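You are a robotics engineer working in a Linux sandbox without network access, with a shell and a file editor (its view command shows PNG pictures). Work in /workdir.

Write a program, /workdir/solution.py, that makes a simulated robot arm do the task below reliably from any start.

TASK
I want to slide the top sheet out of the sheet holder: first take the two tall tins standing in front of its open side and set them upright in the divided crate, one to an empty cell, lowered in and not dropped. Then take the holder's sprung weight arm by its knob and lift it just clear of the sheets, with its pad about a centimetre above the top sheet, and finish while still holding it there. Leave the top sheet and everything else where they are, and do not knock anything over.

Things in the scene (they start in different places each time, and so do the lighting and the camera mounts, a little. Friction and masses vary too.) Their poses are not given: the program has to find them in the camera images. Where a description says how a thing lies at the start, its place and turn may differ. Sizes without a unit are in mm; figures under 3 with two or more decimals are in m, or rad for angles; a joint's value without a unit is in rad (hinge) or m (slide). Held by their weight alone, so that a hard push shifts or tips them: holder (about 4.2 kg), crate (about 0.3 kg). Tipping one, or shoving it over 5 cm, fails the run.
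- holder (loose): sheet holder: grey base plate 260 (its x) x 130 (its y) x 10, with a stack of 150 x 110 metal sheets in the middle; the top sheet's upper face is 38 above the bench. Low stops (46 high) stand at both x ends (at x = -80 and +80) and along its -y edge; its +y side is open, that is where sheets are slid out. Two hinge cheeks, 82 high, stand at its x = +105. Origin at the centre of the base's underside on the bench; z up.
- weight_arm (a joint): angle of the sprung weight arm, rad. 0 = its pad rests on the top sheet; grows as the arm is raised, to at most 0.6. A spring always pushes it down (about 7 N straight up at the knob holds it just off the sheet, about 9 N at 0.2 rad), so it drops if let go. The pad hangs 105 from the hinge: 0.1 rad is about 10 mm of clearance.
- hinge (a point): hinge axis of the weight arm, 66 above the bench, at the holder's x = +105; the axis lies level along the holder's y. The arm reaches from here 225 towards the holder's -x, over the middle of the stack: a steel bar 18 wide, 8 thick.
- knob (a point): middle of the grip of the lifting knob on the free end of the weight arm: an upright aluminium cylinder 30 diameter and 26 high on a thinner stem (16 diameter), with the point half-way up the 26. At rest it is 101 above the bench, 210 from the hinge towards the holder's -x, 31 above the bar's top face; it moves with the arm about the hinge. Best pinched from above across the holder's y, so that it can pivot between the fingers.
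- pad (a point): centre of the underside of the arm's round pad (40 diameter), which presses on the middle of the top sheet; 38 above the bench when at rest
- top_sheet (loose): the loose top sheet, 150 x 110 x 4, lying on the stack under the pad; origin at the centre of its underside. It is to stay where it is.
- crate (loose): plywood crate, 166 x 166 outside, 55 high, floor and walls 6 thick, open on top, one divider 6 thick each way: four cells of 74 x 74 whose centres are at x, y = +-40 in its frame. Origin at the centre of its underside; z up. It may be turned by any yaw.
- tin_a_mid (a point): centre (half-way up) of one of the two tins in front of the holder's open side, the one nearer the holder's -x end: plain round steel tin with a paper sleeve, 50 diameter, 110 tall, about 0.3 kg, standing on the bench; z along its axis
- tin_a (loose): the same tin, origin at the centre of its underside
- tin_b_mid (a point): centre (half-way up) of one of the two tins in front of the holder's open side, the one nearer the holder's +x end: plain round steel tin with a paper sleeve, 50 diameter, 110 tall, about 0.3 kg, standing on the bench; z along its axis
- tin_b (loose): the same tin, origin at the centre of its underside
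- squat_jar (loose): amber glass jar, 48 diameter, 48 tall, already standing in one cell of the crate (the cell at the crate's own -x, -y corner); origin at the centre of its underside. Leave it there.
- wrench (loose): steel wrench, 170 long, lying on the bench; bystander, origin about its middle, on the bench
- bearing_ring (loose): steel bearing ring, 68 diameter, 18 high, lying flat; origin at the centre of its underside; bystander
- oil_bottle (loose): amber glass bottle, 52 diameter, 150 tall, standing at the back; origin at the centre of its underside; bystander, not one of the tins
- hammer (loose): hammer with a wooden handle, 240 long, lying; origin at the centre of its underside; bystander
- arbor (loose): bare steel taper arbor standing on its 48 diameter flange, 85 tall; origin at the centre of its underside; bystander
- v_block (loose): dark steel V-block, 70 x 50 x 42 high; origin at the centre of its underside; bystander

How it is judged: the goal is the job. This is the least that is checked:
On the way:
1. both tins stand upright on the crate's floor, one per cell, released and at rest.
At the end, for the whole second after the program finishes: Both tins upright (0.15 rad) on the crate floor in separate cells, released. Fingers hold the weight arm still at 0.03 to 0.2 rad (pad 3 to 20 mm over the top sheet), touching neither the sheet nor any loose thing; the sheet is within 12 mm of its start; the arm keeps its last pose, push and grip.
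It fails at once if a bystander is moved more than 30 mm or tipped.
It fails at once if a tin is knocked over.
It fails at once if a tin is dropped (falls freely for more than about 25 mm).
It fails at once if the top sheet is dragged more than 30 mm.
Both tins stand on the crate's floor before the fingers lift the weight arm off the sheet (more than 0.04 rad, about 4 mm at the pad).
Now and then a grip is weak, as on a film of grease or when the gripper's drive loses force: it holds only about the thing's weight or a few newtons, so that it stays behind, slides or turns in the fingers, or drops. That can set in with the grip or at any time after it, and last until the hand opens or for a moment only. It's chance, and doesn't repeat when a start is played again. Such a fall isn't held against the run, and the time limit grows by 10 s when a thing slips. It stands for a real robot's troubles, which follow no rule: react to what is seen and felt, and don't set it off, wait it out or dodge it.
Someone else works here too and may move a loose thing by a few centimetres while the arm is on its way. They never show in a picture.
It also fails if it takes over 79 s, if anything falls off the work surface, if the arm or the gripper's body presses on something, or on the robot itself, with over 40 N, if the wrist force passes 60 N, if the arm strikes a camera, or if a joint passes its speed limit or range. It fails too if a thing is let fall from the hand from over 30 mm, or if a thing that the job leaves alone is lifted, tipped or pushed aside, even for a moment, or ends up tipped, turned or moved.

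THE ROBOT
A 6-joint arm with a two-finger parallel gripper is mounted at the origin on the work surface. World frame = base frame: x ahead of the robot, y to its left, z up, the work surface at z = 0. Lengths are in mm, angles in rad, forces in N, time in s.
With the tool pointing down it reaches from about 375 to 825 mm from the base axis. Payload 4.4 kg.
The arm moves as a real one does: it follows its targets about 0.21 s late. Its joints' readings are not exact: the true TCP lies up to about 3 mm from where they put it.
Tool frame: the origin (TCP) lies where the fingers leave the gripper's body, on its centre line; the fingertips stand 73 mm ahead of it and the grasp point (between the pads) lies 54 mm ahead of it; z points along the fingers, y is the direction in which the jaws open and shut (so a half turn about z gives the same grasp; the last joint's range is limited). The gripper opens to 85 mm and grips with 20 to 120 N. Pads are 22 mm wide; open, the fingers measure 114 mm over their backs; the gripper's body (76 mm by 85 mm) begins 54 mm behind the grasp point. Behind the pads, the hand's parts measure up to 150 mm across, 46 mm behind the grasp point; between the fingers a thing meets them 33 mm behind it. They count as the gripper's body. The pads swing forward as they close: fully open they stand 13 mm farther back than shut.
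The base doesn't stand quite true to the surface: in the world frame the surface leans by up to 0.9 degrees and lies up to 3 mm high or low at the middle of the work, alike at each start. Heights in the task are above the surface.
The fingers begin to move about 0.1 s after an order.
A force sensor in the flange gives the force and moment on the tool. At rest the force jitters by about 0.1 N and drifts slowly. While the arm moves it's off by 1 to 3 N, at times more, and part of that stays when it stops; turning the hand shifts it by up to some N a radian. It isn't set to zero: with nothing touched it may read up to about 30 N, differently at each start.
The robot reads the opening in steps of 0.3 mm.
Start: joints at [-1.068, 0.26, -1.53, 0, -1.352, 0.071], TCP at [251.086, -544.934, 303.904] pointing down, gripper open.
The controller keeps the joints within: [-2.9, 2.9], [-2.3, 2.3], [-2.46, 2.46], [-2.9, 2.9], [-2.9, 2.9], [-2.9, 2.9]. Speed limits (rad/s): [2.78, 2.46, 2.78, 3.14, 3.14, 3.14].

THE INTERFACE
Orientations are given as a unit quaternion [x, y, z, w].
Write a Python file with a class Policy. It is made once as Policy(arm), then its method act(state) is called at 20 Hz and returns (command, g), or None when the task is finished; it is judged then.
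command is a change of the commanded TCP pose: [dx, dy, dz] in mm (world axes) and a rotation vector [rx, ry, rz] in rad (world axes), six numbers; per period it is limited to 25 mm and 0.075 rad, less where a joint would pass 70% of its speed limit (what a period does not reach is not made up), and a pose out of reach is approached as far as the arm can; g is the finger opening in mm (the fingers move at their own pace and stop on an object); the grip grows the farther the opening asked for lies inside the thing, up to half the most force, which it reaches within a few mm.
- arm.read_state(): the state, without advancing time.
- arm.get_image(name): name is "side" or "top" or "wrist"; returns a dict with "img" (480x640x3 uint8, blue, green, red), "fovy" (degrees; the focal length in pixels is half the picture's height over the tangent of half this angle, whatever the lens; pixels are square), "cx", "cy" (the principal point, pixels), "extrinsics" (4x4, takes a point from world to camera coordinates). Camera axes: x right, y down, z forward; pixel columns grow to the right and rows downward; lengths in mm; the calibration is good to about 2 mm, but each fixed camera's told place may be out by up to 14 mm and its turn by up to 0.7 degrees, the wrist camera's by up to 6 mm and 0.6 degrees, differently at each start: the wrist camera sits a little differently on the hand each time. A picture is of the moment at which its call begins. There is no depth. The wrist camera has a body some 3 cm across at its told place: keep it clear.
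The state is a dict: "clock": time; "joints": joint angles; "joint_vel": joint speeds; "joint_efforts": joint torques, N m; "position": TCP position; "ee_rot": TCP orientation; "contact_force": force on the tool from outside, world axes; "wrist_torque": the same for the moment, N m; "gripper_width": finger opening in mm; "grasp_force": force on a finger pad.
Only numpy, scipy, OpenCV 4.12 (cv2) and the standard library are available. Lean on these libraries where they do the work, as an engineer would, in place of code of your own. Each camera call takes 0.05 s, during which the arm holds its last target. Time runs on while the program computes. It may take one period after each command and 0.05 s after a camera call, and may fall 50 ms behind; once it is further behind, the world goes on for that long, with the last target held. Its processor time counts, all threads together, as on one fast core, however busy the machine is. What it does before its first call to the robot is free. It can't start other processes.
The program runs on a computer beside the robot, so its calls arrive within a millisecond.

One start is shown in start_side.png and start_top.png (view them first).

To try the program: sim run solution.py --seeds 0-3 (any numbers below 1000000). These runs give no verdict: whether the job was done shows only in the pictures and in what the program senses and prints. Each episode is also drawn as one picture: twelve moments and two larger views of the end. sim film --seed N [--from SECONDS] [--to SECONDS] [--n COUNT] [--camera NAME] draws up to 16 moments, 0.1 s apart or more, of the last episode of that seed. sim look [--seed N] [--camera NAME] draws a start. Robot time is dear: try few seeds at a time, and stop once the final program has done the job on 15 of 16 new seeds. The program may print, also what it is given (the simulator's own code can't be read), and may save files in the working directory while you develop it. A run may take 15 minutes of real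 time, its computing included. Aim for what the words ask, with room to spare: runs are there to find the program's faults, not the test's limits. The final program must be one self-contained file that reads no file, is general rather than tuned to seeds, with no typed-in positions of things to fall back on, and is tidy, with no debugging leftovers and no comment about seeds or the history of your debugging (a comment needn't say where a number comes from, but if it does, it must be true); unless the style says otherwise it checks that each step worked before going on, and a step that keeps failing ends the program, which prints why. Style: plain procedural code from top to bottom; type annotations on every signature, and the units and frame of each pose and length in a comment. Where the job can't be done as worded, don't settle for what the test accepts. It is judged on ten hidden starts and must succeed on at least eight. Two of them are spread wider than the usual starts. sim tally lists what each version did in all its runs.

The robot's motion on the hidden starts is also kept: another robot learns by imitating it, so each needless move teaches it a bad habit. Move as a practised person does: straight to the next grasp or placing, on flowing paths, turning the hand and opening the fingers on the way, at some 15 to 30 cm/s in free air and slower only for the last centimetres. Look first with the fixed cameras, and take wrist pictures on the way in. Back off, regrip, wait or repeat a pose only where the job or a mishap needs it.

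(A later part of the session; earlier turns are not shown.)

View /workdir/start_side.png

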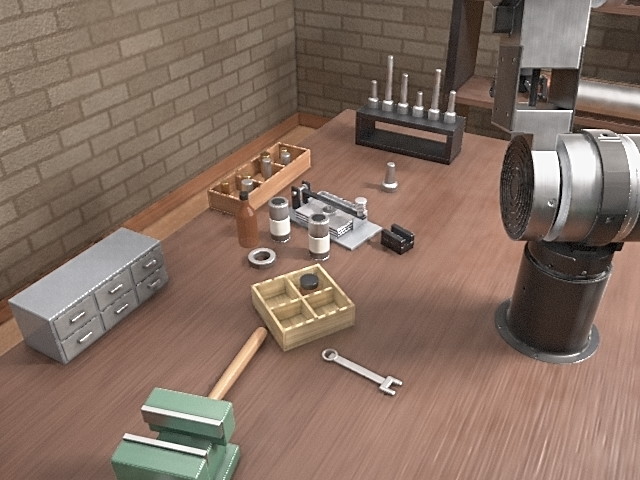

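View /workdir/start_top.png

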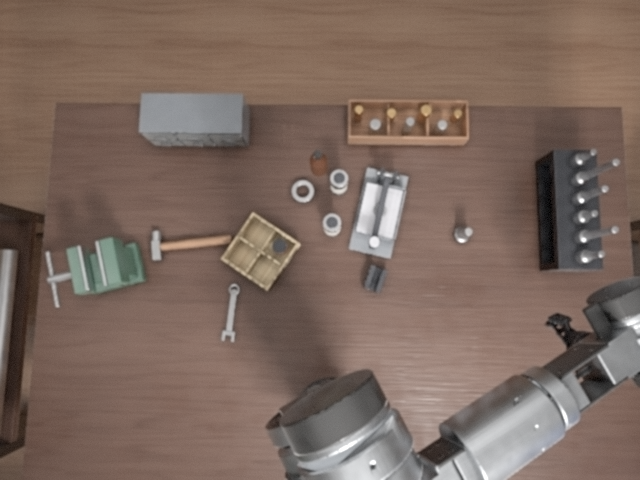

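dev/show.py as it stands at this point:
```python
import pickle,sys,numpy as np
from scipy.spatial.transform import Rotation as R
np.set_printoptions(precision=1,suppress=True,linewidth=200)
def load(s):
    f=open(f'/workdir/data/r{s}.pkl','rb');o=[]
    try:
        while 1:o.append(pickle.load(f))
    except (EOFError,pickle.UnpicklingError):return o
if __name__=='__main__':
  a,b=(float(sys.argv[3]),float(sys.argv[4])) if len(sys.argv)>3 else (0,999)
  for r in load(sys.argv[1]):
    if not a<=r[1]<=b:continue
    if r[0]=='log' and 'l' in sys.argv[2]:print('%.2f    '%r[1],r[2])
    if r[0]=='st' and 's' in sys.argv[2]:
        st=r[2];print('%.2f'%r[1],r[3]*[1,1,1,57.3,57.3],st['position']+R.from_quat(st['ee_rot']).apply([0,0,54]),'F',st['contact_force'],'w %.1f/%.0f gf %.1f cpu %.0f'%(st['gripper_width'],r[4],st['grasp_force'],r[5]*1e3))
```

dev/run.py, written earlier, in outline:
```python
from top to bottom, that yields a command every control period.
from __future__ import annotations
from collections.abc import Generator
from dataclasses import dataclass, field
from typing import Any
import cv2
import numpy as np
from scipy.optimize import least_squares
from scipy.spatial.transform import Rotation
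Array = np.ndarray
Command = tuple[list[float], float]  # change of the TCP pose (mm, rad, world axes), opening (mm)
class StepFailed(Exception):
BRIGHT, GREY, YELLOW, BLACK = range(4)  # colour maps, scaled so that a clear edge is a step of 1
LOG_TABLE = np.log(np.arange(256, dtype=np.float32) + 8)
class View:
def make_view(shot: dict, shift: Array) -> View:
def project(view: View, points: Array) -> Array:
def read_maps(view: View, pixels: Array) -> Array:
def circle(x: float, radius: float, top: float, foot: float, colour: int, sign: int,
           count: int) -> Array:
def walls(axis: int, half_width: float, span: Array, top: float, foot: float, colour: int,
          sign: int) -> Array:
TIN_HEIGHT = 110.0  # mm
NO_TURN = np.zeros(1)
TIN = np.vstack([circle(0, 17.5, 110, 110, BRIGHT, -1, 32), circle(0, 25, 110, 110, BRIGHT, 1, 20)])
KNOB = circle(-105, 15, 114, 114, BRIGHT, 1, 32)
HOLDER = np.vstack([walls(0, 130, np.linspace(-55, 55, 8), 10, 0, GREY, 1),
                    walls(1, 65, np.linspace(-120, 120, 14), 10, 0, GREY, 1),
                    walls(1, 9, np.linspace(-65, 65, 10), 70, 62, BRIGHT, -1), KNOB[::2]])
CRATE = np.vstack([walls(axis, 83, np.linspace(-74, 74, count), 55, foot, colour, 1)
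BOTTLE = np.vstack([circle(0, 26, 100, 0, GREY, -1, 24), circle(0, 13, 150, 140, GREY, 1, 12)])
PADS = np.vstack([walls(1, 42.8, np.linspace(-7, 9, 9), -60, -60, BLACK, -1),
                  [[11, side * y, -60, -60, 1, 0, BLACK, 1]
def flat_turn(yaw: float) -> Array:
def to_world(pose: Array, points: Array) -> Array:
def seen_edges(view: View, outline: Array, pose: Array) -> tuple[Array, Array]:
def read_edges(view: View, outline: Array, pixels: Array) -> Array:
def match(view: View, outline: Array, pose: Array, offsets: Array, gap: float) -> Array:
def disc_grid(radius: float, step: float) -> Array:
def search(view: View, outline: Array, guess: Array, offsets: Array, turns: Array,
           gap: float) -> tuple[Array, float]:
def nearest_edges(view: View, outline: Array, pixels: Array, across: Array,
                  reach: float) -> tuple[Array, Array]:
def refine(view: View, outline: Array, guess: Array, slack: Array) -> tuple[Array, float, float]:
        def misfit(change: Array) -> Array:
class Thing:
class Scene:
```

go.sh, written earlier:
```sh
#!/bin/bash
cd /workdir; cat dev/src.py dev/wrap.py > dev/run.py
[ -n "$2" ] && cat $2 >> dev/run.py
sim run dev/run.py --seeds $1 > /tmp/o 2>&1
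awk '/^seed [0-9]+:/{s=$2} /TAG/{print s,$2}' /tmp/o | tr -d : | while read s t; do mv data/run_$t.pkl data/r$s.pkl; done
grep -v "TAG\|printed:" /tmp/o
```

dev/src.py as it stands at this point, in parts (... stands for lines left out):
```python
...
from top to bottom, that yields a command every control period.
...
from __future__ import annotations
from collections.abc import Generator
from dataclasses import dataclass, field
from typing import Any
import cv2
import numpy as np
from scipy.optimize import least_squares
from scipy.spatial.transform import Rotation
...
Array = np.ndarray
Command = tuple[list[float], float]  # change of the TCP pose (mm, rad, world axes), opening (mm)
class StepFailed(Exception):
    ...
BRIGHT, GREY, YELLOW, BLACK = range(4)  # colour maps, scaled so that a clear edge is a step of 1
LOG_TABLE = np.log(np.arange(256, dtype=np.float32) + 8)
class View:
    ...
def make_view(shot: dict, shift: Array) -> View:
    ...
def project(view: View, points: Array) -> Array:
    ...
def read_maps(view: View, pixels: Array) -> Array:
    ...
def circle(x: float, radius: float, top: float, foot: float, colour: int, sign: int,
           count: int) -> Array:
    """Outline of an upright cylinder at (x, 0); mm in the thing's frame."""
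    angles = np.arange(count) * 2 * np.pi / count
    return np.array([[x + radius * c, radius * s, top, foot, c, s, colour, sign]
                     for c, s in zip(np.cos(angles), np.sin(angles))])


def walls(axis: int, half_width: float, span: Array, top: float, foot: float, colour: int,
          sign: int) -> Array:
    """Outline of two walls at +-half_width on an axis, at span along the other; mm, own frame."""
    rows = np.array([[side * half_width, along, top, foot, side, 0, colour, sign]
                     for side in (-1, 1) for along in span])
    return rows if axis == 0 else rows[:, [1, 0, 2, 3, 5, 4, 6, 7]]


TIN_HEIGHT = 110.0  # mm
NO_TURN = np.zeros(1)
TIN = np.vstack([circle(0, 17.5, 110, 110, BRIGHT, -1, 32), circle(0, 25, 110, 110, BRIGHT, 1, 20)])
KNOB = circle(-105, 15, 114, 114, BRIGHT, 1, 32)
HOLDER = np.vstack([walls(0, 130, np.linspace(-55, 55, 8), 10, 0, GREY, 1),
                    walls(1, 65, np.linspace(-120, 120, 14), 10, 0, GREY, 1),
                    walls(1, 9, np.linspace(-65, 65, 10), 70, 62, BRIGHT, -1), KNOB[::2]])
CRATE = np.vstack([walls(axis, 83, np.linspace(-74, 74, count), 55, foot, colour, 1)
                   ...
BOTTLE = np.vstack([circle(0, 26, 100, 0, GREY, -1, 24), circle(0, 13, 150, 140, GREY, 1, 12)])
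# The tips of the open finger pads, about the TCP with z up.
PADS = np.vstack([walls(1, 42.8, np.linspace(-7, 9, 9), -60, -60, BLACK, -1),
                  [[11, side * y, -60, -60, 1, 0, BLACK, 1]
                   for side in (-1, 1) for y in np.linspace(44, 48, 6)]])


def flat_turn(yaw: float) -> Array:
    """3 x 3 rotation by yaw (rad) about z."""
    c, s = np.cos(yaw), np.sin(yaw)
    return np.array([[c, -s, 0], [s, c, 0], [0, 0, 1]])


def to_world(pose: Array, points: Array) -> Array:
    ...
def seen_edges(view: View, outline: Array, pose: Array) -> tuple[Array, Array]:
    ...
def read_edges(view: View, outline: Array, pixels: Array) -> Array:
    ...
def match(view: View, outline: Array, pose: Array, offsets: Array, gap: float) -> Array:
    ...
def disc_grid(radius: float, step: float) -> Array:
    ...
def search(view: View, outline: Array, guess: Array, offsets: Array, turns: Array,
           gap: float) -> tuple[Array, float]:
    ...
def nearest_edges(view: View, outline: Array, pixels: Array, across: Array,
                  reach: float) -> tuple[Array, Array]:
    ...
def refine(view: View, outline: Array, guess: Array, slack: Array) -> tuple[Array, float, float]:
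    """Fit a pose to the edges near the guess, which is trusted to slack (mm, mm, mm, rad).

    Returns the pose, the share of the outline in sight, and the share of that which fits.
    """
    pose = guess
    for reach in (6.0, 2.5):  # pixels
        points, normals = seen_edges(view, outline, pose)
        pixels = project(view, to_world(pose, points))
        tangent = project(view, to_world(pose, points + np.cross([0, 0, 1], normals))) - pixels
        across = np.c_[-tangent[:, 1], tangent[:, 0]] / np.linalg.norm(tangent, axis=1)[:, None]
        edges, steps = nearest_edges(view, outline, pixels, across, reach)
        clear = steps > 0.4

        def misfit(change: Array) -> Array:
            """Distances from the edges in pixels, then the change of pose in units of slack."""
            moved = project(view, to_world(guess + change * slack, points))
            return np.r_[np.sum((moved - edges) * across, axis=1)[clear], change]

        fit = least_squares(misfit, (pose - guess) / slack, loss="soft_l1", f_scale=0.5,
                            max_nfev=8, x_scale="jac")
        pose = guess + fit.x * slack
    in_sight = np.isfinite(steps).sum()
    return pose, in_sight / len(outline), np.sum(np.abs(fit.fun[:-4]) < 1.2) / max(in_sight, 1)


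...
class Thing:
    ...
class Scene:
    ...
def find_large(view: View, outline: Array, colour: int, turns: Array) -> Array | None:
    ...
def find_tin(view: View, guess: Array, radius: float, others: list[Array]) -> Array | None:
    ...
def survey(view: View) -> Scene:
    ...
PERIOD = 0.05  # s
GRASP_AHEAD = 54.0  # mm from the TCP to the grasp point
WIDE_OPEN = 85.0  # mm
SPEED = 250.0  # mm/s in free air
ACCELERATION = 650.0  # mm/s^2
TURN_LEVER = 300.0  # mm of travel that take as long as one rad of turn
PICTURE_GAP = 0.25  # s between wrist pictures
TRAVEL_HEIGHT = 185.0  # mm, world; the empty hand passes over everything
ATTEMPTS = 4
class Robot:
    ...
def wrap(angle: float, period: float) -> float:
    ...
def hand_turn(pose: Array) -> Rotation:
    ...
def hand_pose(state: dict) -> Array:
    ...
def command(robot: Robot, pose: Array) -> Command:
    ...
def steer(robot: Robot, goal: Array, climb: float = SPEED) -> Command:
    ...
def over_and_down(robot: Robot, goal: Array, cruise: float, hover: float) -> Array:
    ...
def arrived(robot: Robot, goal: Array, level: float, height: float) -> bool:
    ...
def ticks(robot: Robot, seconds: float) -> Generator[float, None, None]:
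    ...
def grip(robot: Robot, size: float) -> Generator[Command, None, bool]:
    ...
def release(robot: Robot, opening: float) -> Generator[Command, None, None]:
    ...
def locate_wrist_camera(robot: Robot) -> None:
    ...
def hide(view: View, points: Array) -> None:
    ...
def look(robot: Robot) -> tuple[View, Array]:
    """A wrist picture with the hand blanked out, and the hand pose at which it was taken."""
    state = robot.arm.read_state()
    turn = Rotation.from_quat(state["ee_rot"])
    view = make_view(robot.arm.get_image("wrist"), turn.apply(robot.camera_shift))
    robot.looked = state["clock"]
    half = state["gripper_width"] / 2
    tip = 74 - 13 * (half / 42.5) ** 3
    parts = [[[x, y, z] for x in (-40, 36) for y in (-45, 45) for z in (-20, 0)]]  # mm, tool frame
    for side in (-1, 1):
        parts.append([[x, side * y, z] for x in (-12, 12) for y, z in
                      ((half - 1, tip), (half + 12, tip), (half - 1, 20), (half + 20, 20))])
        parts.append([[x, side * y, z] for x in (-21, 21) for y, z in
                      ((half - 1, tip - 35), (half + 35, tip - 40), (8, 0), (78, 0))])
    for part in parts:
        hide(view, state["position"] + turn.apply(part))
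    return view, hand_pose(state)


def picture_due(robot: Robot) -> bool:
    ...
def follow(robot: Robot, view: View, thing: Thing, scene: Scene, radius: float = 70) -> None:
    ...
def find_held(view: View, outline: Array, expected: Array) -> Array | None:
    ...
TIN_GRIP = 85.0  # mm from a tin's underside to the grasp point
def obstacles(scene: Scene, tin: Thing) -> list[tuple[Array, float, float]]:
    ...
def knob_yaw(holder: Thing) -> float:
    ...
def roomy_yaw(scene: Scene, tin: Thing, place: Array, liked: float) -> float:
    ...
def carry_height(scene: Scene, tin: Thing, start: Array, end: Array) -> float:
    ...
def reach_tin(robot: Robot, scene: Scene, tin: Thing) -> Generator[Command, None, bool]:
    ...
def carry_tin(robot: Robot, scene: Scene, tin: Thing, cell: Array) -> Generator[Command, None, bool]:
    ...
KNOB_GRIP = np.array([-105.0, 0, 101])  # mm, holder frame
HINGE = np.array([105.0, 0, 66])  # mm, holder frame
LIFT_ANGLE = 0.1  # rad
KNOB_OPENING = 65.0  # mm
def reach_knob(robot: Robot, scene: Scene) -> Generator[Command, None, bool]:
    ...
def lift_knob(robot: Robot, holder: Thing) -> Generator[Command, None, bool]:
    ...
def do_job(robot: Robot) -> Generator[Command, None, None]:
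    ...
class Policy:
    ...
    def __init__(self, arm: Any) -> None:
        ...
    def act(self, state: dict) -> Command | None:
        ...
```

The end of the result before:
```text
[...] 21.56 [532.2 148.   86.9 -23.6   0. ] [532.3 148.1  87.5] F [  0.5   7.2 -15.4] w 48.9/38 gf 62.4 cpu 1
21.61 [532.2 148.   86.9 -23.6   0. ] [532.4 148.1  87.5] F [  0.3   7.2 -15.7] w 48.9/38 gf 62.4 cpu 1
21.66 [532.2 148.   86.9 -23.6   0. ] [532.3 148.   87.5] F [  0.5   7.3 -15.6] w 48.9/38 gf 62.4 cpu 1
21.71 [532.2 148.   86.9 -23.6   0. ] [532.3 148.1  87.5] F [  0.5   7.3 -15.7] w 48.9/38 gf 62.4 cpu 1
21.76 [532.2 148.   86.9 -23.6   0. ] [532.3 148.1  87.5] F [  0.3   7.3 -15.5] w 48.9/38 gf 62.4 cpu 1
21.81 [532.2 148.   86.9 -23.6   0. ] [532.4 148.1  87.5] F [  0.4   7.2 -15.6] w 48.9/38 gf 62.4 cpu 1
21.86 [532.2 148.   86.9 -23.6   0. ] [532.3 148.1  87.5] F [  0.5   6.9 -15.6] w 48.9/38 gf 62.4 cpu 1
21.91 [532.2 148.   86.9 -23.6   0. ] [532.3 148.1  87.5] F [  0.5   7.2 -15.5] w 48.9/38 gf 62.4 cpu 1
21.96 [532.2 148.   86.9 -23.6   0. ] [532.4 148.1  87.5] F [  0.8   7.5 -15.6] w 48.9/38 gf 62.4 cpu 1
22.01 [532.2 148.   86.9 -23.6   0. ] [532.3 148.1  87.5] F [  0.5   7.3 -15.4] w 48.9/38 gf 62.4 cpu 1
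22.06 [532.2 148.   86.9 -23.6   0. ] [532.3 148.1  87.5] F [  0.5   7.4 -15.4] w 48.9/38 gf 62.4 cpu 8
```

```bash
cd /workdir; python3 dev/show.py 0 ls 6.7 7.8; python3 dev/show.py 0 l 7.8 16 | grep -v "held\|hang"; cat > dev/pics.py <<'E'
import sys,cv2,numpy as np
sys.path.insert(0,'/workdir/dev');from show import load
ps=[r for r in load(sys.argv[1]) if r[0]=='pic'];ims=[]
for t in map(float,sys.argv[2:]):
    r=min(ps,key=lambda r:abs(r[1]-t));im=r[3]['img'].copy();cv2.putText(im,'%.2f'%r[1],(5,25),0,.8,(0,255,255),2);ims.append(im)
while len(ims)%3:ims.append(ims[0]*0)
cv2.imwrite('/workdir/pics/a.png',np.vstack([np.hstack(ims[i:i+3]) for i in range(0,len(ims),3)]))
E
python3 dev/pics.py 0 3.5 4.1 5.6 6.3 8.3 14
```

View /workdir/pics/a.png

```text
6.71 [498.  257.7  95.6  -0.7   0. ] [496.8 256.2 104. ] F [ -0.4   5.7 -14.5] w 48.9/38 gf 62.2 cpu 2
6.76 [498.  257.7  95.   -0.7   0. ] [496.4 256.  100.1] F [ -1.8   5.4 -14.7] w 48.9/38 gf 62.2 cpu 2
6.81 [498.  257.7  94.4  -0.7   0. ] [496.4 256.2  97.7] F [ -1.3   5.1 -15.1] w 48.9/38 gf 62.2 cpu 2
6.86 [498.  257.7  93.8  -0.7   0. ] [496.8 256.5  96.5] F [ -1.4   5.6 -14.7] w 48.9/38 gf 62.2 cpu 1
6.91 [498.  257.7  93.2  -0.7   0. ] [497.4 257.   96.2] F [ -1.7   6.  -13.9] w 48.9/38 gf 62.2 cpu 1
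6.96 [498.  257.7  92.6  -0.7   0. ] [497.9 257.4  96.1] F [ -1.6   5.4 -14.2] w 48.9/38 gf 62.2 cpu 2
7.01 [498.  257.7  92.   -0.7   0. ] [498.3 257.7  96.1] F [ -1.4   5.2 -14.4] w 48.9/38 gf 62.2 cpu 1
7.06 [498.  257.7  91.4  -0.7   0. ] [498.5 257.9  95.9] F [ -1.4   5.4 -14.5] w 48.9/38 gf 62.2 cpu 1
7.11 [498.  257.7  90.8  -0.7   0. ] [498.7 258.   95.7] F [ -1.8   5.8 -14.5] w 48.9/38 gf 62.2 cpu 2
7.16 [498.  257.7  90.2  -0.7   0. ] [498.8 258.1  95.4] F [ -1.2   5.9 -13.7] w 48.9/38 gf 62.2 cpu 1
7.21 [498.  257.7  89.6  -0.7   0. ] [498.8 258.1  95. ] F [ -1.4   5.8 -14.3] w 48.9/38 gf 62.2 cpu 1
7.26 [498.  257.7  89.   -0.7   0. ] [498.8 258.1  94.3] F [ -1.2   5.7 -14.6] w 48.9/38 gf 62.2 cpu 1
7.31 [498.  257.7  88.8  -0.7   0. ] [498.6 258.   93.4] F [ -0.7   5.2 -14.6] w 48.9/38 gf 62.2 cpu 1
7.36 [498.  257.7  88.7  -0.7   0. ] [498.4 257.9  92.4] F [ -0.9   5.3 -14.3] w 48.9/38 gf 62.2 cpu 2
7.41 [498.  257.7  88.6  -0.7   0. ] [498.3 257.8  91.4] F [ -1.3   5.5 -14.2] w 48.9/38 gf 62.2 cpu 1
7.46 [498.  257.7  88.6  -0.7   0. ] [498.1 257.6  90.4] F [ -1.    5.6 -14.5] w 48.9/38 gf 62.2 cpu 1
7.51 [498.  257.7  88.6  -0.7   0. ] [498.  257.3  89.7] F [ -0.8   6.1 -14.5] w 48.9/38 gf 62.2 cpu 1
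7.56     touch -4.23 27.26
7.56 [498.  257.7  89.4  -0.7   0. ] [498.1 257.2  89.4] F [-5.3  8.7 12.7] w 48.9/38 gf 64.3 cpu 1
7.61 [498.  257.7  89.4  -0.7   0. ] [498.1 257.2  89.4] F [-5.7  8.9 16.1] w 48.9/85 gf 64.6 cpu 1
7.66 [498.  257.7  89.4  -0.7   0. ] [498.1 257.2  89.4] F [-5.7  9.1 16.1] w 48.9/85 gf 64.6 cpu 1
7.71 [498.  257.7  89.4  -0.7   0. ] [498.  257.2  89.4] F [-5.8  8.8 16.2] w 48.9/85 gf 64.6 cpu 2
7.76 [498.  257.7  89.4  -0.7   0. ] [498.  257.2  89.3] F [  0.    6.7 -10.9] w 54.9/85 gf 0.0 cpu 1
9.86     follow tin b [ 712.81 -127.37   -9.07   -0.  ] 1.00 0.77
10.11     follow tin b [ 712.53 -125.93   -8.75   -0.  ] 1.00 0.92
10.36     follow tin b [ 712.34 -124.95   -8.02   -0.  ] 1.00 0.94
10.61     follow tin b [ 711.99 -124.67   -7.88   -0.  ] 0.69 0.86
11.56     follow crate [493.93 131.68  -0.04   5.34] 0.00 0.00
11.81     follow crate [493.93 131.68  -0.04   5.34] 0.00 0.00
12.06     follow crate [493.93 131.68  -0.04   5.34] 0.00 0.00
12.31     follow crate [493.93 131.68  -0.04   5.34] 0.00 0.00
12.56     follow crate [493.93 131.68  -0.04   5.34] 0.00 0.00
12.81     follow crate [568.99 158.61  -0.05   5.39] 0.01 1.00
13.06     follow crate [569.28 188.96  -0.25   6.07] 0.29 0.17
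13.31     follow crate [517.15 204.4   -0.43   5.79] 0.15 1.00
13.56     follow crate [517.19 203.9   -0.27   5.8 ] 0.28 1.00
13.81     follow crate [516.51 203.08  -0.1    5.8 ] 0.31 1.00
14.06     follow crate [515.88 201.99   0.53   5.8 ] 0.46 1.00
14.31     follow crate [515.56 202.15   0.33   5.8 ] 0.50 0.97
14.56     follow crate [515.4  201.99  -0.67   5.8 ] 0.46 1.00
```

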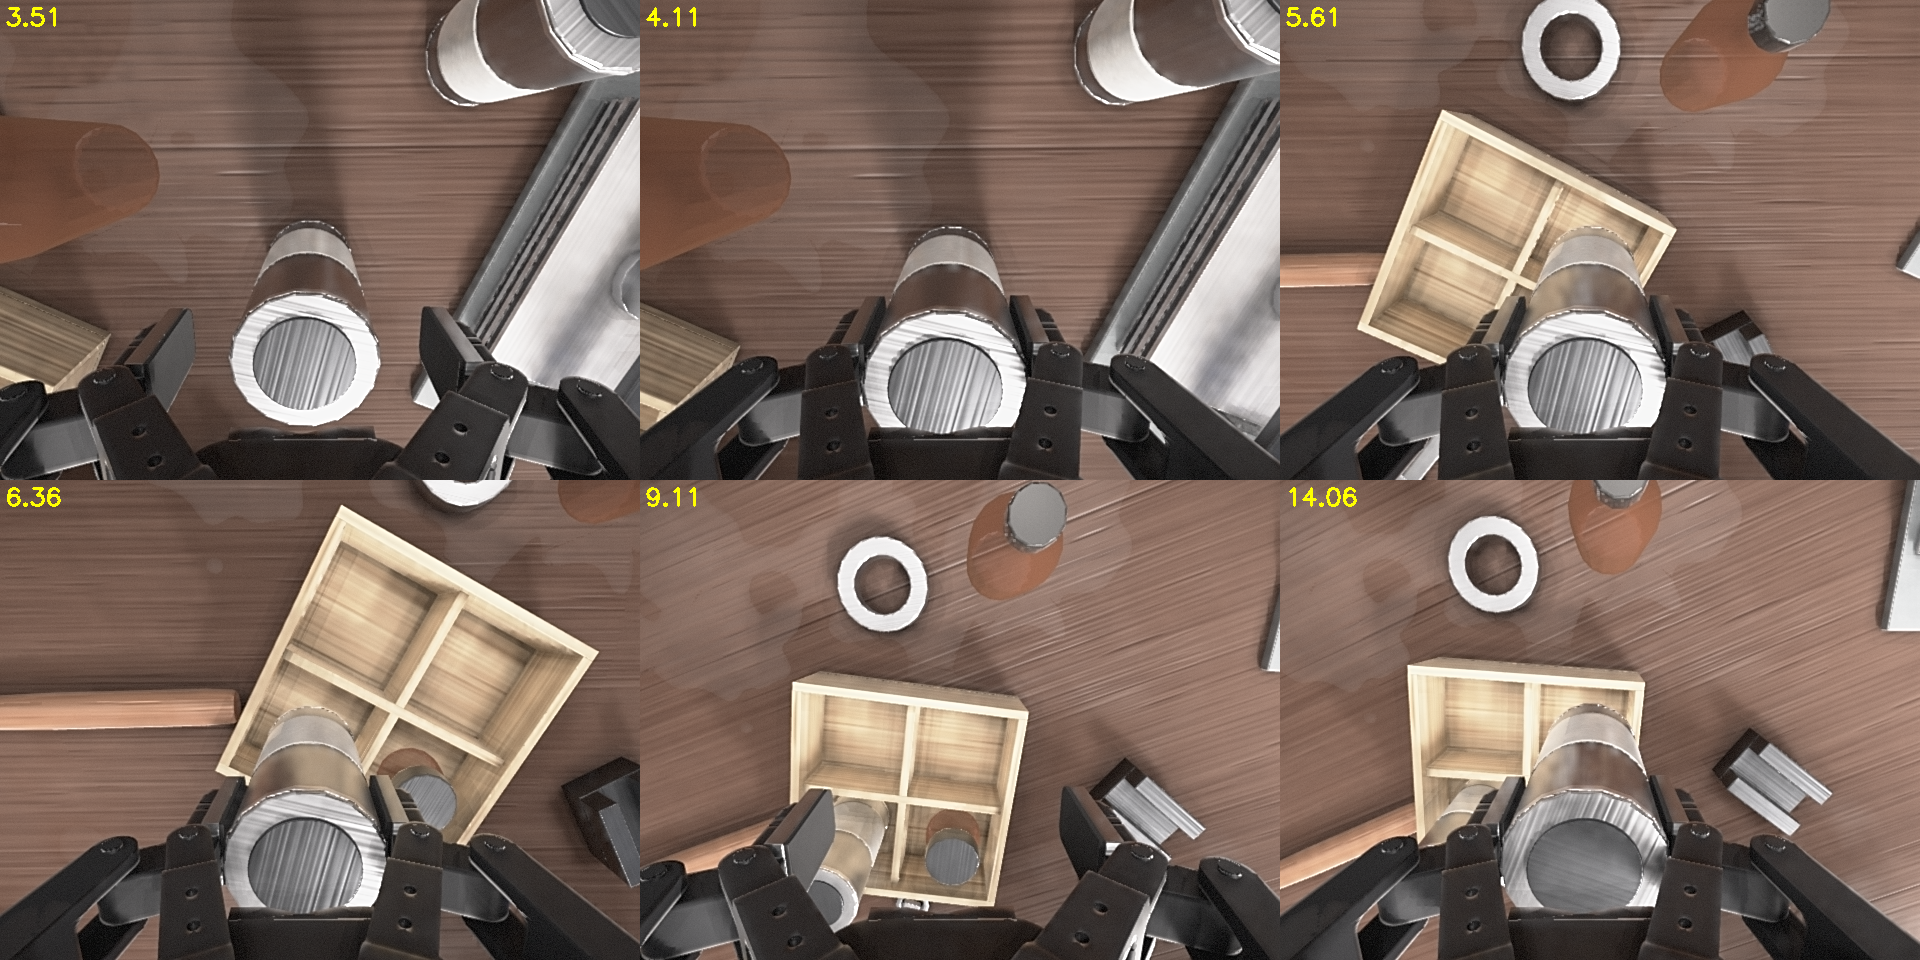

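```bash
cd /workdir; cat > dev/x1.py <<'E'
def do_job(robot):
    scene = survey(make_view(robot.arm.get_image("top"), np.zeros(3)))
    locate_wrist_camera(robot)
    tin=scene.tins[0]
    yield from reach_tin(robot, scene, tin)
    g=robot.target.copy();robot.opening=53
    for _ in range(12): yield steer(robot,g)
    for w in np.arange(52,44,-.5):
        robot.opening=w
        for _ in range(3): yield steer(robot,g)
        LOG(robot,'ramp',float(w),robot.state['gripper_width'],robot.state['grasp_force'],robot.state['contact_force'])
        if robot.state['grasp_force']>45:break
    for _ in range(20): yield steer(robot,g+[0,0,15,0,0])
    for w in np.arange(w,50,.5):
        robot.opening=w
        for _ in range(3): yield steer(robot,g+[0,0,15,0,0])
        LOG(robot,'back',float(w),robot.state['gripper_width'],robot.state['grasp_force'],robot.state['contact_force'])
        if robot.state['grasp_force']<16:break
    for _ in range(30):
        yield steer(robot,g-[0,0,1,0,0],20)
        LOG(robot,'press',hand_pose(robot.state)[2],robot.target[2],robot.state['grasp_force'],robot.state['contact_force'])
E
dev/go.sh 1 dev/x1.py; python3 dev/show.py 1 l | grep -v follow
cat > dev/t5.py <<'E'
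import sys;sys.path.insert(0,'dev')
from run import *
import run
np.set_printoptions(precision=2,suppress=True,linewidth=200)
class A:
    def __init__(s,v):s.v=v
    def read_state(s):return s.v['state']
    def get_image(s,n):return s.v
for s in range(3):
    log,pics=pickle.load(open(f'data/f{s}.pkl','rb'))
    sc=survey(make_view(pics[0],np.zeros(3)))
    r=Robot(A(pics[2]),pics[2]['state'],np.zeros(5));locate_wrist_camera(r)
    for nm,th,idx,outs in (('tin',sc.tins[0],(12,10,9,8,13,14,15,16,28,29),[circle(0,17.5,110,110,BRIGHT,-1,32),circle(0,25,110,110,BRIGHT,1,32)]),('crate',sc.crate,(19,17,18,22,23,24,25,26),[CRATE[CRATE[:,6]==YELLOW],CRATE[CRATE[:,6]==BRIGHT]]),('holder',sc.holder,(28,7,8,9,10,27,29,31,33),[HOLDER,KNOB])):
        res=[]
        for i in idx:
            r.arm=A(pics[i]);v,h=look(r);th.seen=-1;follow(r,v,th,sc)
            if th.seen<0:continue
            res.append([np.r_[refine(v,o,th.pose,np.array([10,10,30,.1 if len(o)!=32 else .0001]))[0],v.eye] for o in outs])
        res=np.array(res)
        for k in range(len(outs)):
            # triangulate a common scale about the eye
            top=110 if nm=='tin' else 55 if nm=='crate' else 114 if k else 20
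            P=res[:,k,:3]+[0,0,top];E=res[:,k,4:]
            if nm=='holder' and k:P=np.array([to_world(p[:4],[-105,0,114]) for p in res[:,k]])
            D=P-E;U=D/np.linalg.norm(D,axis=1)[:,None];M=np.eye(3)-U[:,:,None]*U[:,None]
            X=np.linalg.solve(M.sum(0),np.einsum('nij,nj->i',M,E))
            print(s,nm,k,'tri z %.1f'%(X[2]-top),'size z',res[:,k,2],'scale %.4f'%np.median((X[2]-E[:,2])/D[:,2]))
E
python3 dev/t5.py
```

```text
seed 1: ran (9.92 s, 0.12 s of it while the program computed)
  peaks (forces smoothed over 0.04 s; joint_speed as a share of its limit): {'wrist_N': 33.24, 'joint_speed': 0.2}
seed 1 drawn, picture: /workdir/pics/film_45_1.png
1 run
4.32     ramp 52.00 52.14 0.00 [ 2.05 -2.65 -3.05]
4.47     ramp 51.50 51.60 0.00 [ 1.92 -2.41 -3.35]
4.62     ramp 51.00 51.05 0.00 [ 1.96 -2.67 -3.29]
4.77     ramp 50.50 50.51 0.00 [ 1.93 -2.09 -3.36]
4.92     ramp 50.00 49.96 0.42 [ 1.81 -1.66 -2.62]
5.07     ramp 49.50 49.69 11.18 [ 0.61 -1.71  5.14]
5.22     ramp 49.00 49.41 24.24 [-0.89 -0.82 13.22]
5.37     ramp 48.50 49.41 37.94 [-2.2  -0.25 21.61]
5.52     ramp 48.00 49.14 52.01 [-3.59 -0.05 29.68]
6.67     back 48.00 49.14 53.58 [ 1.52 -2.58 -6.16]
6.82     back 48.50 49.14 53.58 [ 1.68 -2.45 -6.66]
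6.97     back 49.00 49.14 43.80 [ 1.91 -2.51 -6.27]
7.12     back 49.50 49.69 19.51 [ 1.08 -2.13 -6.2 ]
7.17     press 97.24 94.89 19.00 [ 1.49 -2.48 -6.73]
7.22     press 97.44 93.89 18.99 [ 1.72 -2.34 -6.34]
7.27     press 97.52 92.89 18.99 [ 1.7  -2.86 -6.41]
7.32     press 97.49 91.89 18.99 [ 1.55 -2.92 -6.08]
7.37     press 97.33 90.89 19.00 [ 1.43 -3.01 -5.87]
7.42     press 96.85 89.89 19.00 [ 1.3  -3.04 -6.4 ]
7.47     press 96.06 88.89 19.00 [ 1.77 -3.03 -5.77]
7.52     press 95.01 87.89 19.01 [ 1.16 -2.72 -5.36]
7.57     press 93.84 86.89 19.01 [ 1.55 -2.79 -6.  ]
7.62     press 92.62 85.89 19.01 [ 1.51 -2.47 -6.64]
7.67     press 91.45 84.89 19.01 [ 2.14 -3.48 -6.04]
7.72     press 90.41 83.89 19.01 [ 2.13 -2.71 -5.31]
7.77     press 89.53 82.89 19.01 [ 2.09 -2.96 -5.15]
7.82     press 88.63 81.89 19.01 [ 1.8  -2.8  -4.85]
7.87     press 87.47 80.89 19.01 [ 2.06 -2.83 -5.88]
7.92     press 86.11 80.32 19.01 [ 1.38 -3.3  -5.71]
7.97     press 84.66 80.06 19.01 [ 2.98 -3.12 -5.61]
8.02     press 83.36 79.95 19.01 [ 2.2  -2.57 -5.41]
8.07     press 82.31 79.91 19.01 [ 1.5  -1.96 -5.85]
8.12     press 81.50 79.90 19.01 [ 1.8  -2.62 -5.47]
8.17     press 81.03 79.89 19.68 [ 2.31 -0.63  4.66]
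8.22     press 80.97 79.89 20.49 [-0.19  0.52 20.21]
8.27     press 80.97 79.89 20.45 [-0.24  0.26 19.74]
8.32     press 80.98 79.89 20.45 [-0.46  0.25 20.06]
8.37     press 80.99 79.89 20.45 [-0.45  0.27 20.38]
8.42     press 80.98 79.89 20.45 [-0.21  0.24 20.31]
8.47     press 80.97 79.89 20.45 [-0.12  0.18 20.19]
8.52     press 80.96 79.89 20.45 [-0.49  0.28 20.4 ]
8.57     press 80.95 79.89 20.45 [-0.48  0.27 20.13]
8.62     press 80.95 79.89 20.45 [-0.35  0.24 20.27]
0 tin 0 tri z -1.0 size z [-6.47 -8.46 -8.77 -6.23 -4.97 -6.12 -5.6  -5.9  -3.35 -2.95] scale 0.9727
0 tin 1 tri z -3.0 size z [-3.34 -2.16 -0.73  0.48 -3.78 -2.99 -4.43 -5.2   0.17 -0.44] scale 1.0016
0 crate 0 tri z -1.1 size z [2.68 1.65 1.91 2.44 1.   3.14 2.12 3.67] scale 1.0126
0 crate 1 tri z -5.7 size z [-0.54 -1.1  -0.28 -0.68 -1.22 -0.36  0.3   2.92] scale 1.0195
0 holder 0 tri z -1.9 size z [-2.28 -0.39 -2.43 -6.45 -7.01 -1.82 -2.81 -3.29] scale 0.9975
0 holder 1 tri z -3.6 size z [-6.08 -8.32 -6.64 -6.58 -8.2  -6.38 -5.4  -6.34] scale 0.9877
1 tin 0 tri z -0.5 size z [-1.4  -3.25 -2.84 -2.94 -2.29 -2.46 -3.01 -2.92 -2.51] scale 0.9895
1 tin 1 tri z -1.7 size z [-3.42 -3.14 -3.88 -4.55 -3.3  -3.26 -3.14 -3.18 -3.03] scale 0.9914
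1 crate 0 tri z -1.7 size z [ 3.22 -0.51  2.66  3.15  1.02  3.65  3.64  1.16] scale 1.0177
1 crate 1 tri z -2.3 size z [-1.08 -1.77 -1.21 -1.14 -1.77 -1.02 -0.9  -0.92] scale 1.0043
1 holder 0 tri z -3.2 size z [-0.65 -4.44] scale 1.0017
1 holder 1 tri z -2.3 size z [-20.83 -15.61] scale 0.9375
2 tin 0 tri z -0.9 size z [-4.66 -7.73 -9.41 -9.86 -4.79 -5.58 -5.67 -6.63 -5.71] scale 0.9735
2 tin 1 tri z -2.5 size z [-0.82  0.49 -0.08  0.87 -1.81 -1.62 -1.16 -0.03  0.25] scale 1.0095
2 crate 0 tri z -3.6 size z [ 1.55  0.44  0.99  1.68 -0.02  1.81  1.92  1.11] scale 1.0185
2 crate 1 tri z -3.8 size z [-1.09 -0.89 -1.12 -1.09 -1.86 -0.87 -0.7  -1.58] scale 1.0099
2 holder 0 tri z 9.1 size z [-2.82 -0.88 -2.97 -4.1  -3.65] scale 0.9625
2 holder 1 tri z -5.4 size z [ -6.05 -10.01  -7.09  -6.99  -9.79] scale 0.9918
```

```bash
cd /workdir; cat > dev/t6.py <<'E'
import sys;sys.path.insert(0,'dev')
from run import *
np.set_printoptions(precision=2,suppress=True,linewidth=200)
class A:
    def __init__(s,v):s.v=v
    def read_state(s):return s.v['state']
    def get_image(s,n):return s.v
ims=[]
for s in range(3):
    log,pics=pickle.load(open(f'data/f{s}.pkl','rb'))
    sc=survey(make_view(pics[0],np.zeros(3)))
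    r=Robot(A(pics[2]),pics[2]['state'],np.zeros(5));locate_wrist_camera(r)
    for i in (9,27,33):
        r.arm=A(pics[i]);v,h=look(r);th=sc.holder;follow(r,v,th,sc);p,a,b=refine(v,HOLDER,th.pose,np.array([10,10,3,.1]));print(p,a,b)
        im=pics[i]['img'].copy();im[np.isnan(v.maps[...,0]),0]=160
        for q in project(v,to_world(p,seen_edges(v,HOLDER,p)[0])):cv2.circle(im,tuple(np.round(q).astype(int)),1,(0,255,0),-1)
        ims.append(im)
cv2.imwrite('pics/a.png',np.vstack([np.hstack(ims[i:i+3]) for i in range(0,9,3)]))
E
python3 dev/t6.py
```

View /workdir/pics/a.png

```text
[ 595.98 -213.4    -6.19   -0.4 ] 0.8625 0.6086956521739131
[ 597.59 -213.18   -3.53   -0.4 ] 0.7125 0.5263157894736842
[ 596.69 -213.43   -2.65   -0.41] 0.6375 0.7254901960784313
[ 629.43 -146.17    3.5     0.31] 0.7375 0.288135593220339
[ 635.41 -166.71   -4.39    0.29] 0.85 0.5882352941176471
[ 635.76 -166.18   -3.9     0.29] 0.675 0.4074074074074074
[ 589.49 -127.8    -3.39    0.09] 0.8125 0.6307692307692307
[ 590.4  -128.46   -2.55    0.09] 0.8125 0.47692307692307695
[ 588.4  -127.23   -3.66    0.08] 0.6375 0.6666666666666666
```

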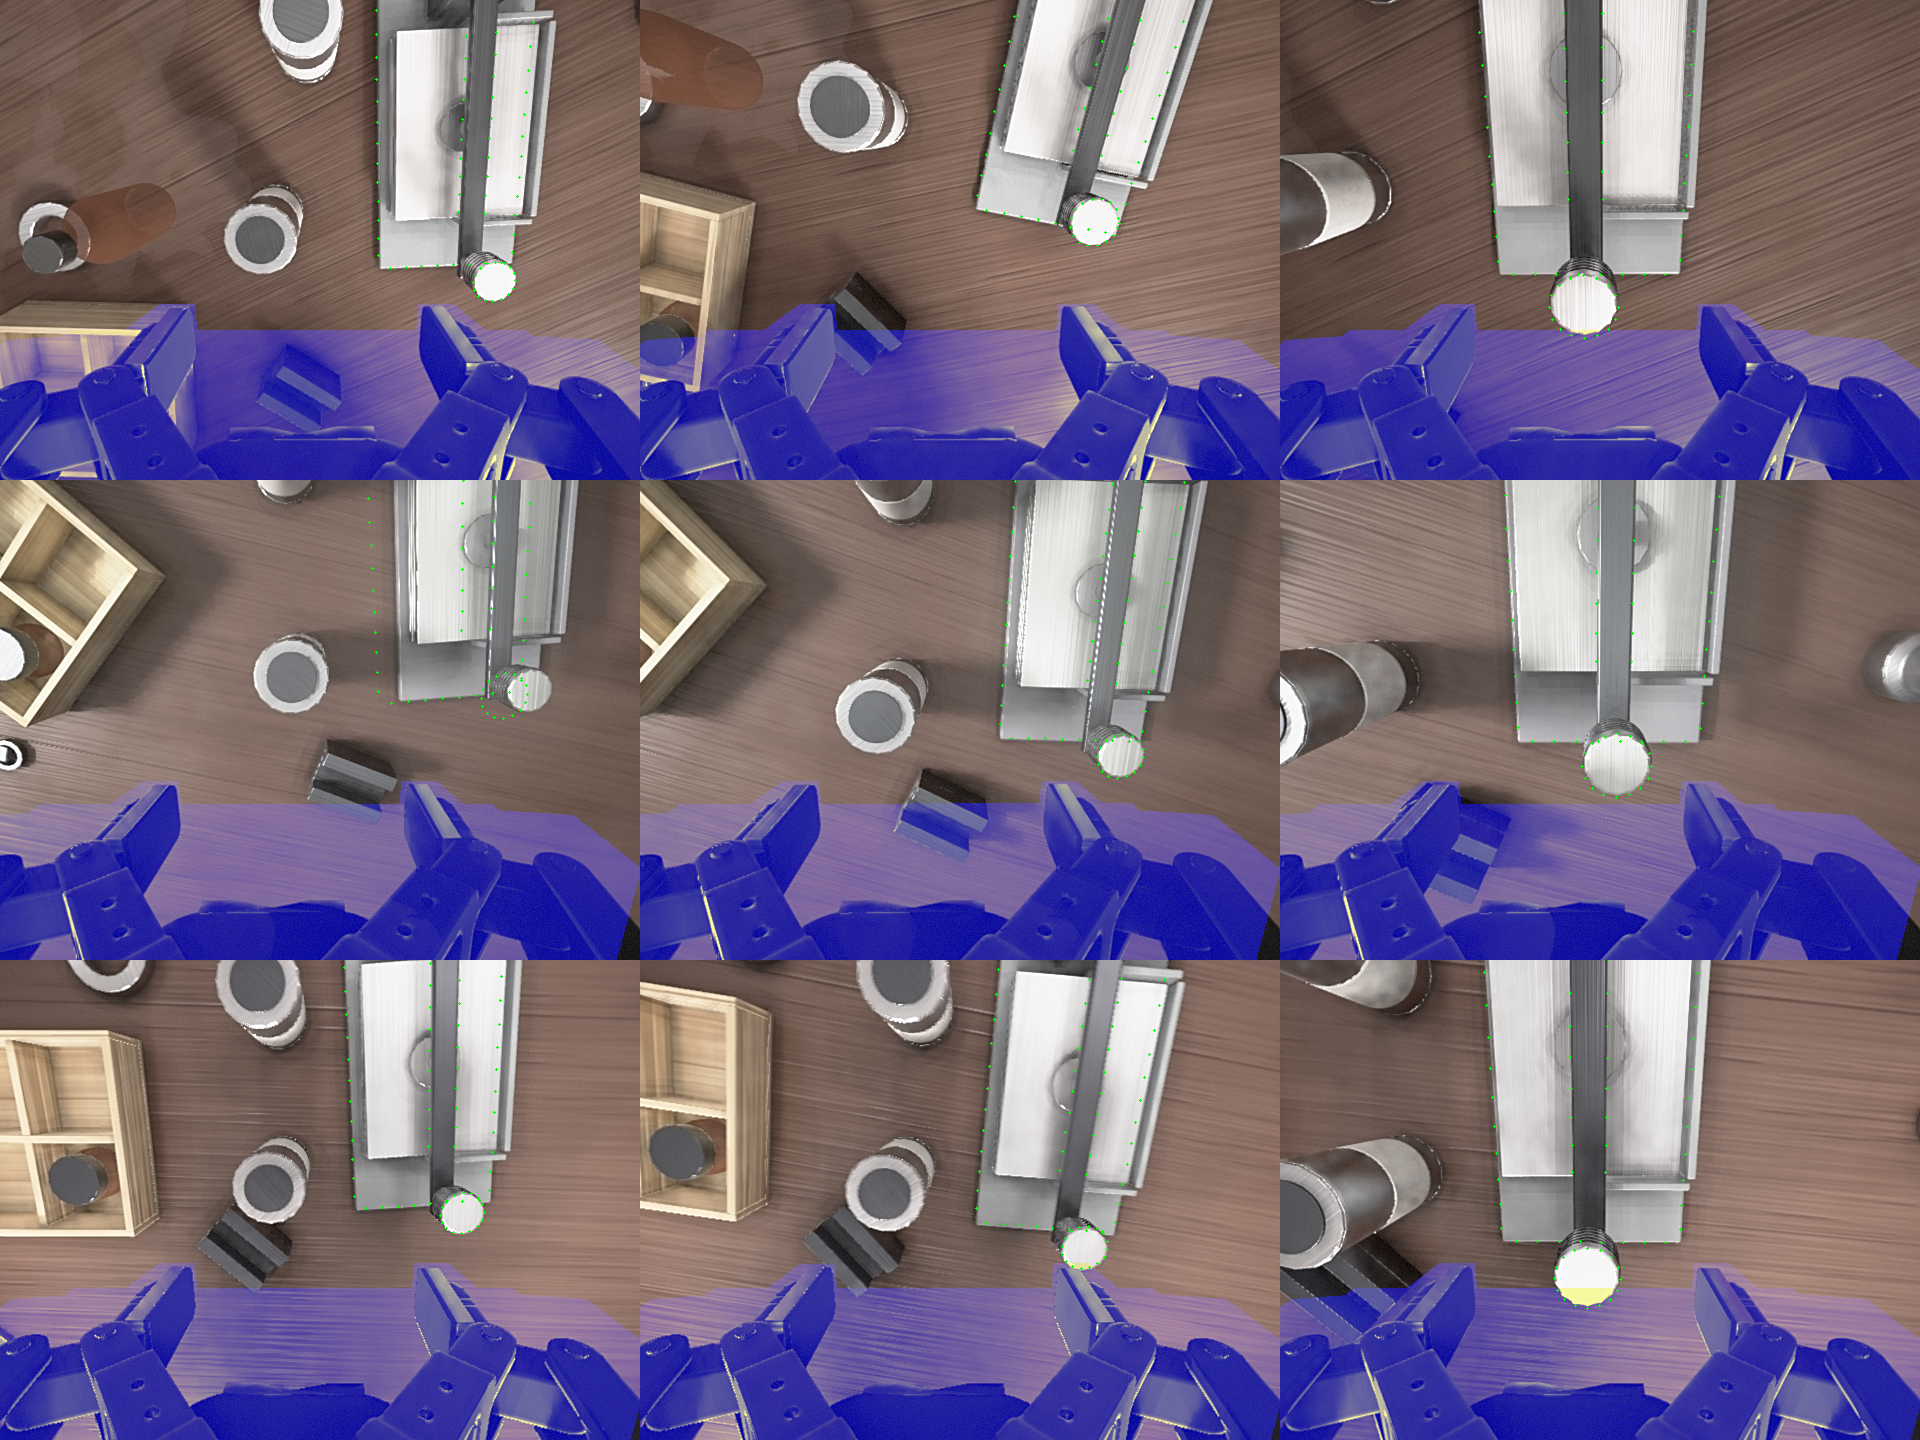

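```bash
cd /workdir; python3 - <<'E'
s=open('dev/src.py').read()
a=s.index("def walls(");b=s.index("def flat_turn")
s=s[:a]+'''def walls(axis: int, places: tuple[float, ...], span: Array, top: float, foot: float, colour: int,
          sign: int) -> Array:
    """Outline of walls at places on an axis, with points at span along the other; mm, own frame."""
    rows = np.array([[place, along, top, foot, np.sign(place), 0, colour, sign]
                     for place in places for along in span])
    return rows if axis == 0 else rows[:, [1, 0, 2, 3, 5, 4, 6, 7]]


TIN_HEIGHT = 110.0  # mm
NO_TURN = np.zeros(1)
TIN = np.vstack([circle(0, 17.1, TIN_HEIGHT, TIN_HEIGHT, BRIGHT, -1, 32),  # dark lid
                 circle(0, 25, TIN_HEIGHT, TIN_HEIGHT, BRIGHT, 1, 20)])  # bright rim
KNOB = circle(-105, 14.6, 114, 114, BRIGHT, 1, 32)
HOLDER = np.vstack([walls(0, (-130, 130), np.array([-58, -48, -38, 38, 48, 58]), 10, 0, GREY, 1),
                    walls(1, (65,), np.linspace(-120, 120, 14), 10, 0, GREY, 1),
                    walls(1, (-65,), np.array([-124, -114, 114, 124]), 10, 0, GREY, 1),
                    walls(1, (-63,), np.linspace(-70, 70, 8), 46, 10, GREY, 1),  # long stop
                    walls(1, (-9, 9), np.linspace(-65, 65, 10), 70, 62, BRIGHT, -1),  # bar
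                    KNOB[::2]])
CRATE = np.vstack([walls(axis, (-84, 84), np.linspace(-74, 74, 14), 55, 0, YELLOW, 1)
                   for axis in (0, 1)] +
                  [walls(axis, (-83.3, 83.3), np.linspace(-70, 70, 6), 55, 55, BRIGHT, 1)
                   for axis in (0, 1)])
BOTTLE = np.vstack([circle(0, 26, 100, 0, GREY, -1, 24), circle(0, 13, 150, 140, GREY, 1, 12)])
# The tips of the open finger pads, about the TCP with z up.
PADS = np.vstack([walls(1, (-42.8, 42.8), np.linspace(-7, 9, 9), -60, -60, BLACK, -1),
                  walls(0, (11,), np.r_[-48:-43.9:0.8, 44:48.1:0.8], -60, -60, BLACK, 1)])


'''+s[b:]
s=s.replace("np.abs(fit.fun[:-4]) < 1.2","np.abs(fit.fun[:-4]) < 1.6")
s=s.replace("for x in (-40, 36) for y in (-45, 45) for z in (-20, 0)]]","for x in (-40, 10) for y in (-60, 60) for z in (-20, 0)]]")
s=s.replace('''for x in (-21, 21) for y, z in
                      ((half - 1, tip - 35), (half + 35, tip - 40), (8, 0), (78, 0))])''','''for x in (-15, 15) for y, z in
                      ((half + 2, tip - 35), (half + 35, tip - 40), (half / 2 + 4, 0), (85, 0))])''')
s=s.replace("(half - 1, 20), (half + 20, 20))","(half - 1, tip - 38), (half + 20, tip - 38))")
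open('dev/src.py','w').write(s)
E
cat dev/src.py dev/wrap.py > dev/run.py; python3 dev/t6.py
cat > dev/t7.py <<'E'
import sys;sys.path.insert(0,'dev')
from run import *
import run
from show import load
run.LOG=lambda r,*a:print(*a)
np.set_printoptions(precision=2,suppress=True,linewidth=200)
class A:
    def __init__(s,v):s.v=v
    def read_state(s):return s.v[4]
    def get_image(s,n):return s.v[3]
ps=[r for r in load(0) if r[0]=='pic']
r=Robot(A(ps[1]),None,np.zeros(5));locate_wrist_camera(r);ims=[]
for t in (4.1,4.6,5.6,6.3,12,14):
    r.arm=A(min(ps,key=lambda r:abs(r[1]-t)));v,h=look(r);p=find_held(v,TIN,np.r_[h[:3]-[0,0,85],0])
    im=r.arm.v[3]['img'].copy();im[np.isnan(v.maps[...,0]),0]=160
    if p is not None:
        for q in project(v,to_world(p,seen_edges(v,TIN,p)[0])):cv2.circle(im,tuple(np.round(q).astype(int)),1,(0,255,0),-1)
    ims.append(im)
cv2.imwrite('pics/b.png',np.vstack([np.hstack(ims[i:i+3]) for i in range(0,6,3)]))
E
python3 dev/t7.py
```

View /workdir/pics/b.png

```text
[ 597.12 -213.4    -3.72   -0.41] 0.8783783783783784 0.8307692307692308
[ 597.88 -213.21   -2.18   -0.41] 0.7162162162162162 0.6981132075471698
[ 598.27 -214.21   -2.42   -0.41] 0.7162162162162162 0.7924528301886793
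[ 635.99 -166.86   -3.95    0.29] 0.7297297297297297 0.8148148148148148
[ 636.06 -166.16   -3.42    0.29] 0.8378378378378378 0.8870967741935484
[ 636.37 -166.     -2.94    0.29] 0.6756756756756757 0.74
[ 589.47 -127.68   -1.52    0.08] 0.8378378378378378 0.7903225806451613
[ 589.23 -128.46   -1.12    0.08] 0.8108108108108109 0.7833333333333333
[ 589.47 -127.29   -2.93    0.08] 0.7297297297297297 0.9259259259259259
held [ 0.58 -0.35  1.25 -0.  ] 0.6153846153846154 0.8125
held [ 1.5 -0.4  1.3  0. ] 0.6538461538461539 0.7941176470588235
held [ 0.34 -0.34  0.6   0.  ] 0.6538461538461539 0.7647058823529411
held [ 0.55 -0.46  1.02 -0.  ] 0.6153846153846154 0.875
held [ 2.19 -0.86  2.7   0.  ] 0.5961538461538461 0.8709677419354839
held [ 0.99 -0.48  1.97 -0.  ] 0.5961538461538461 0.8387096774193549
```

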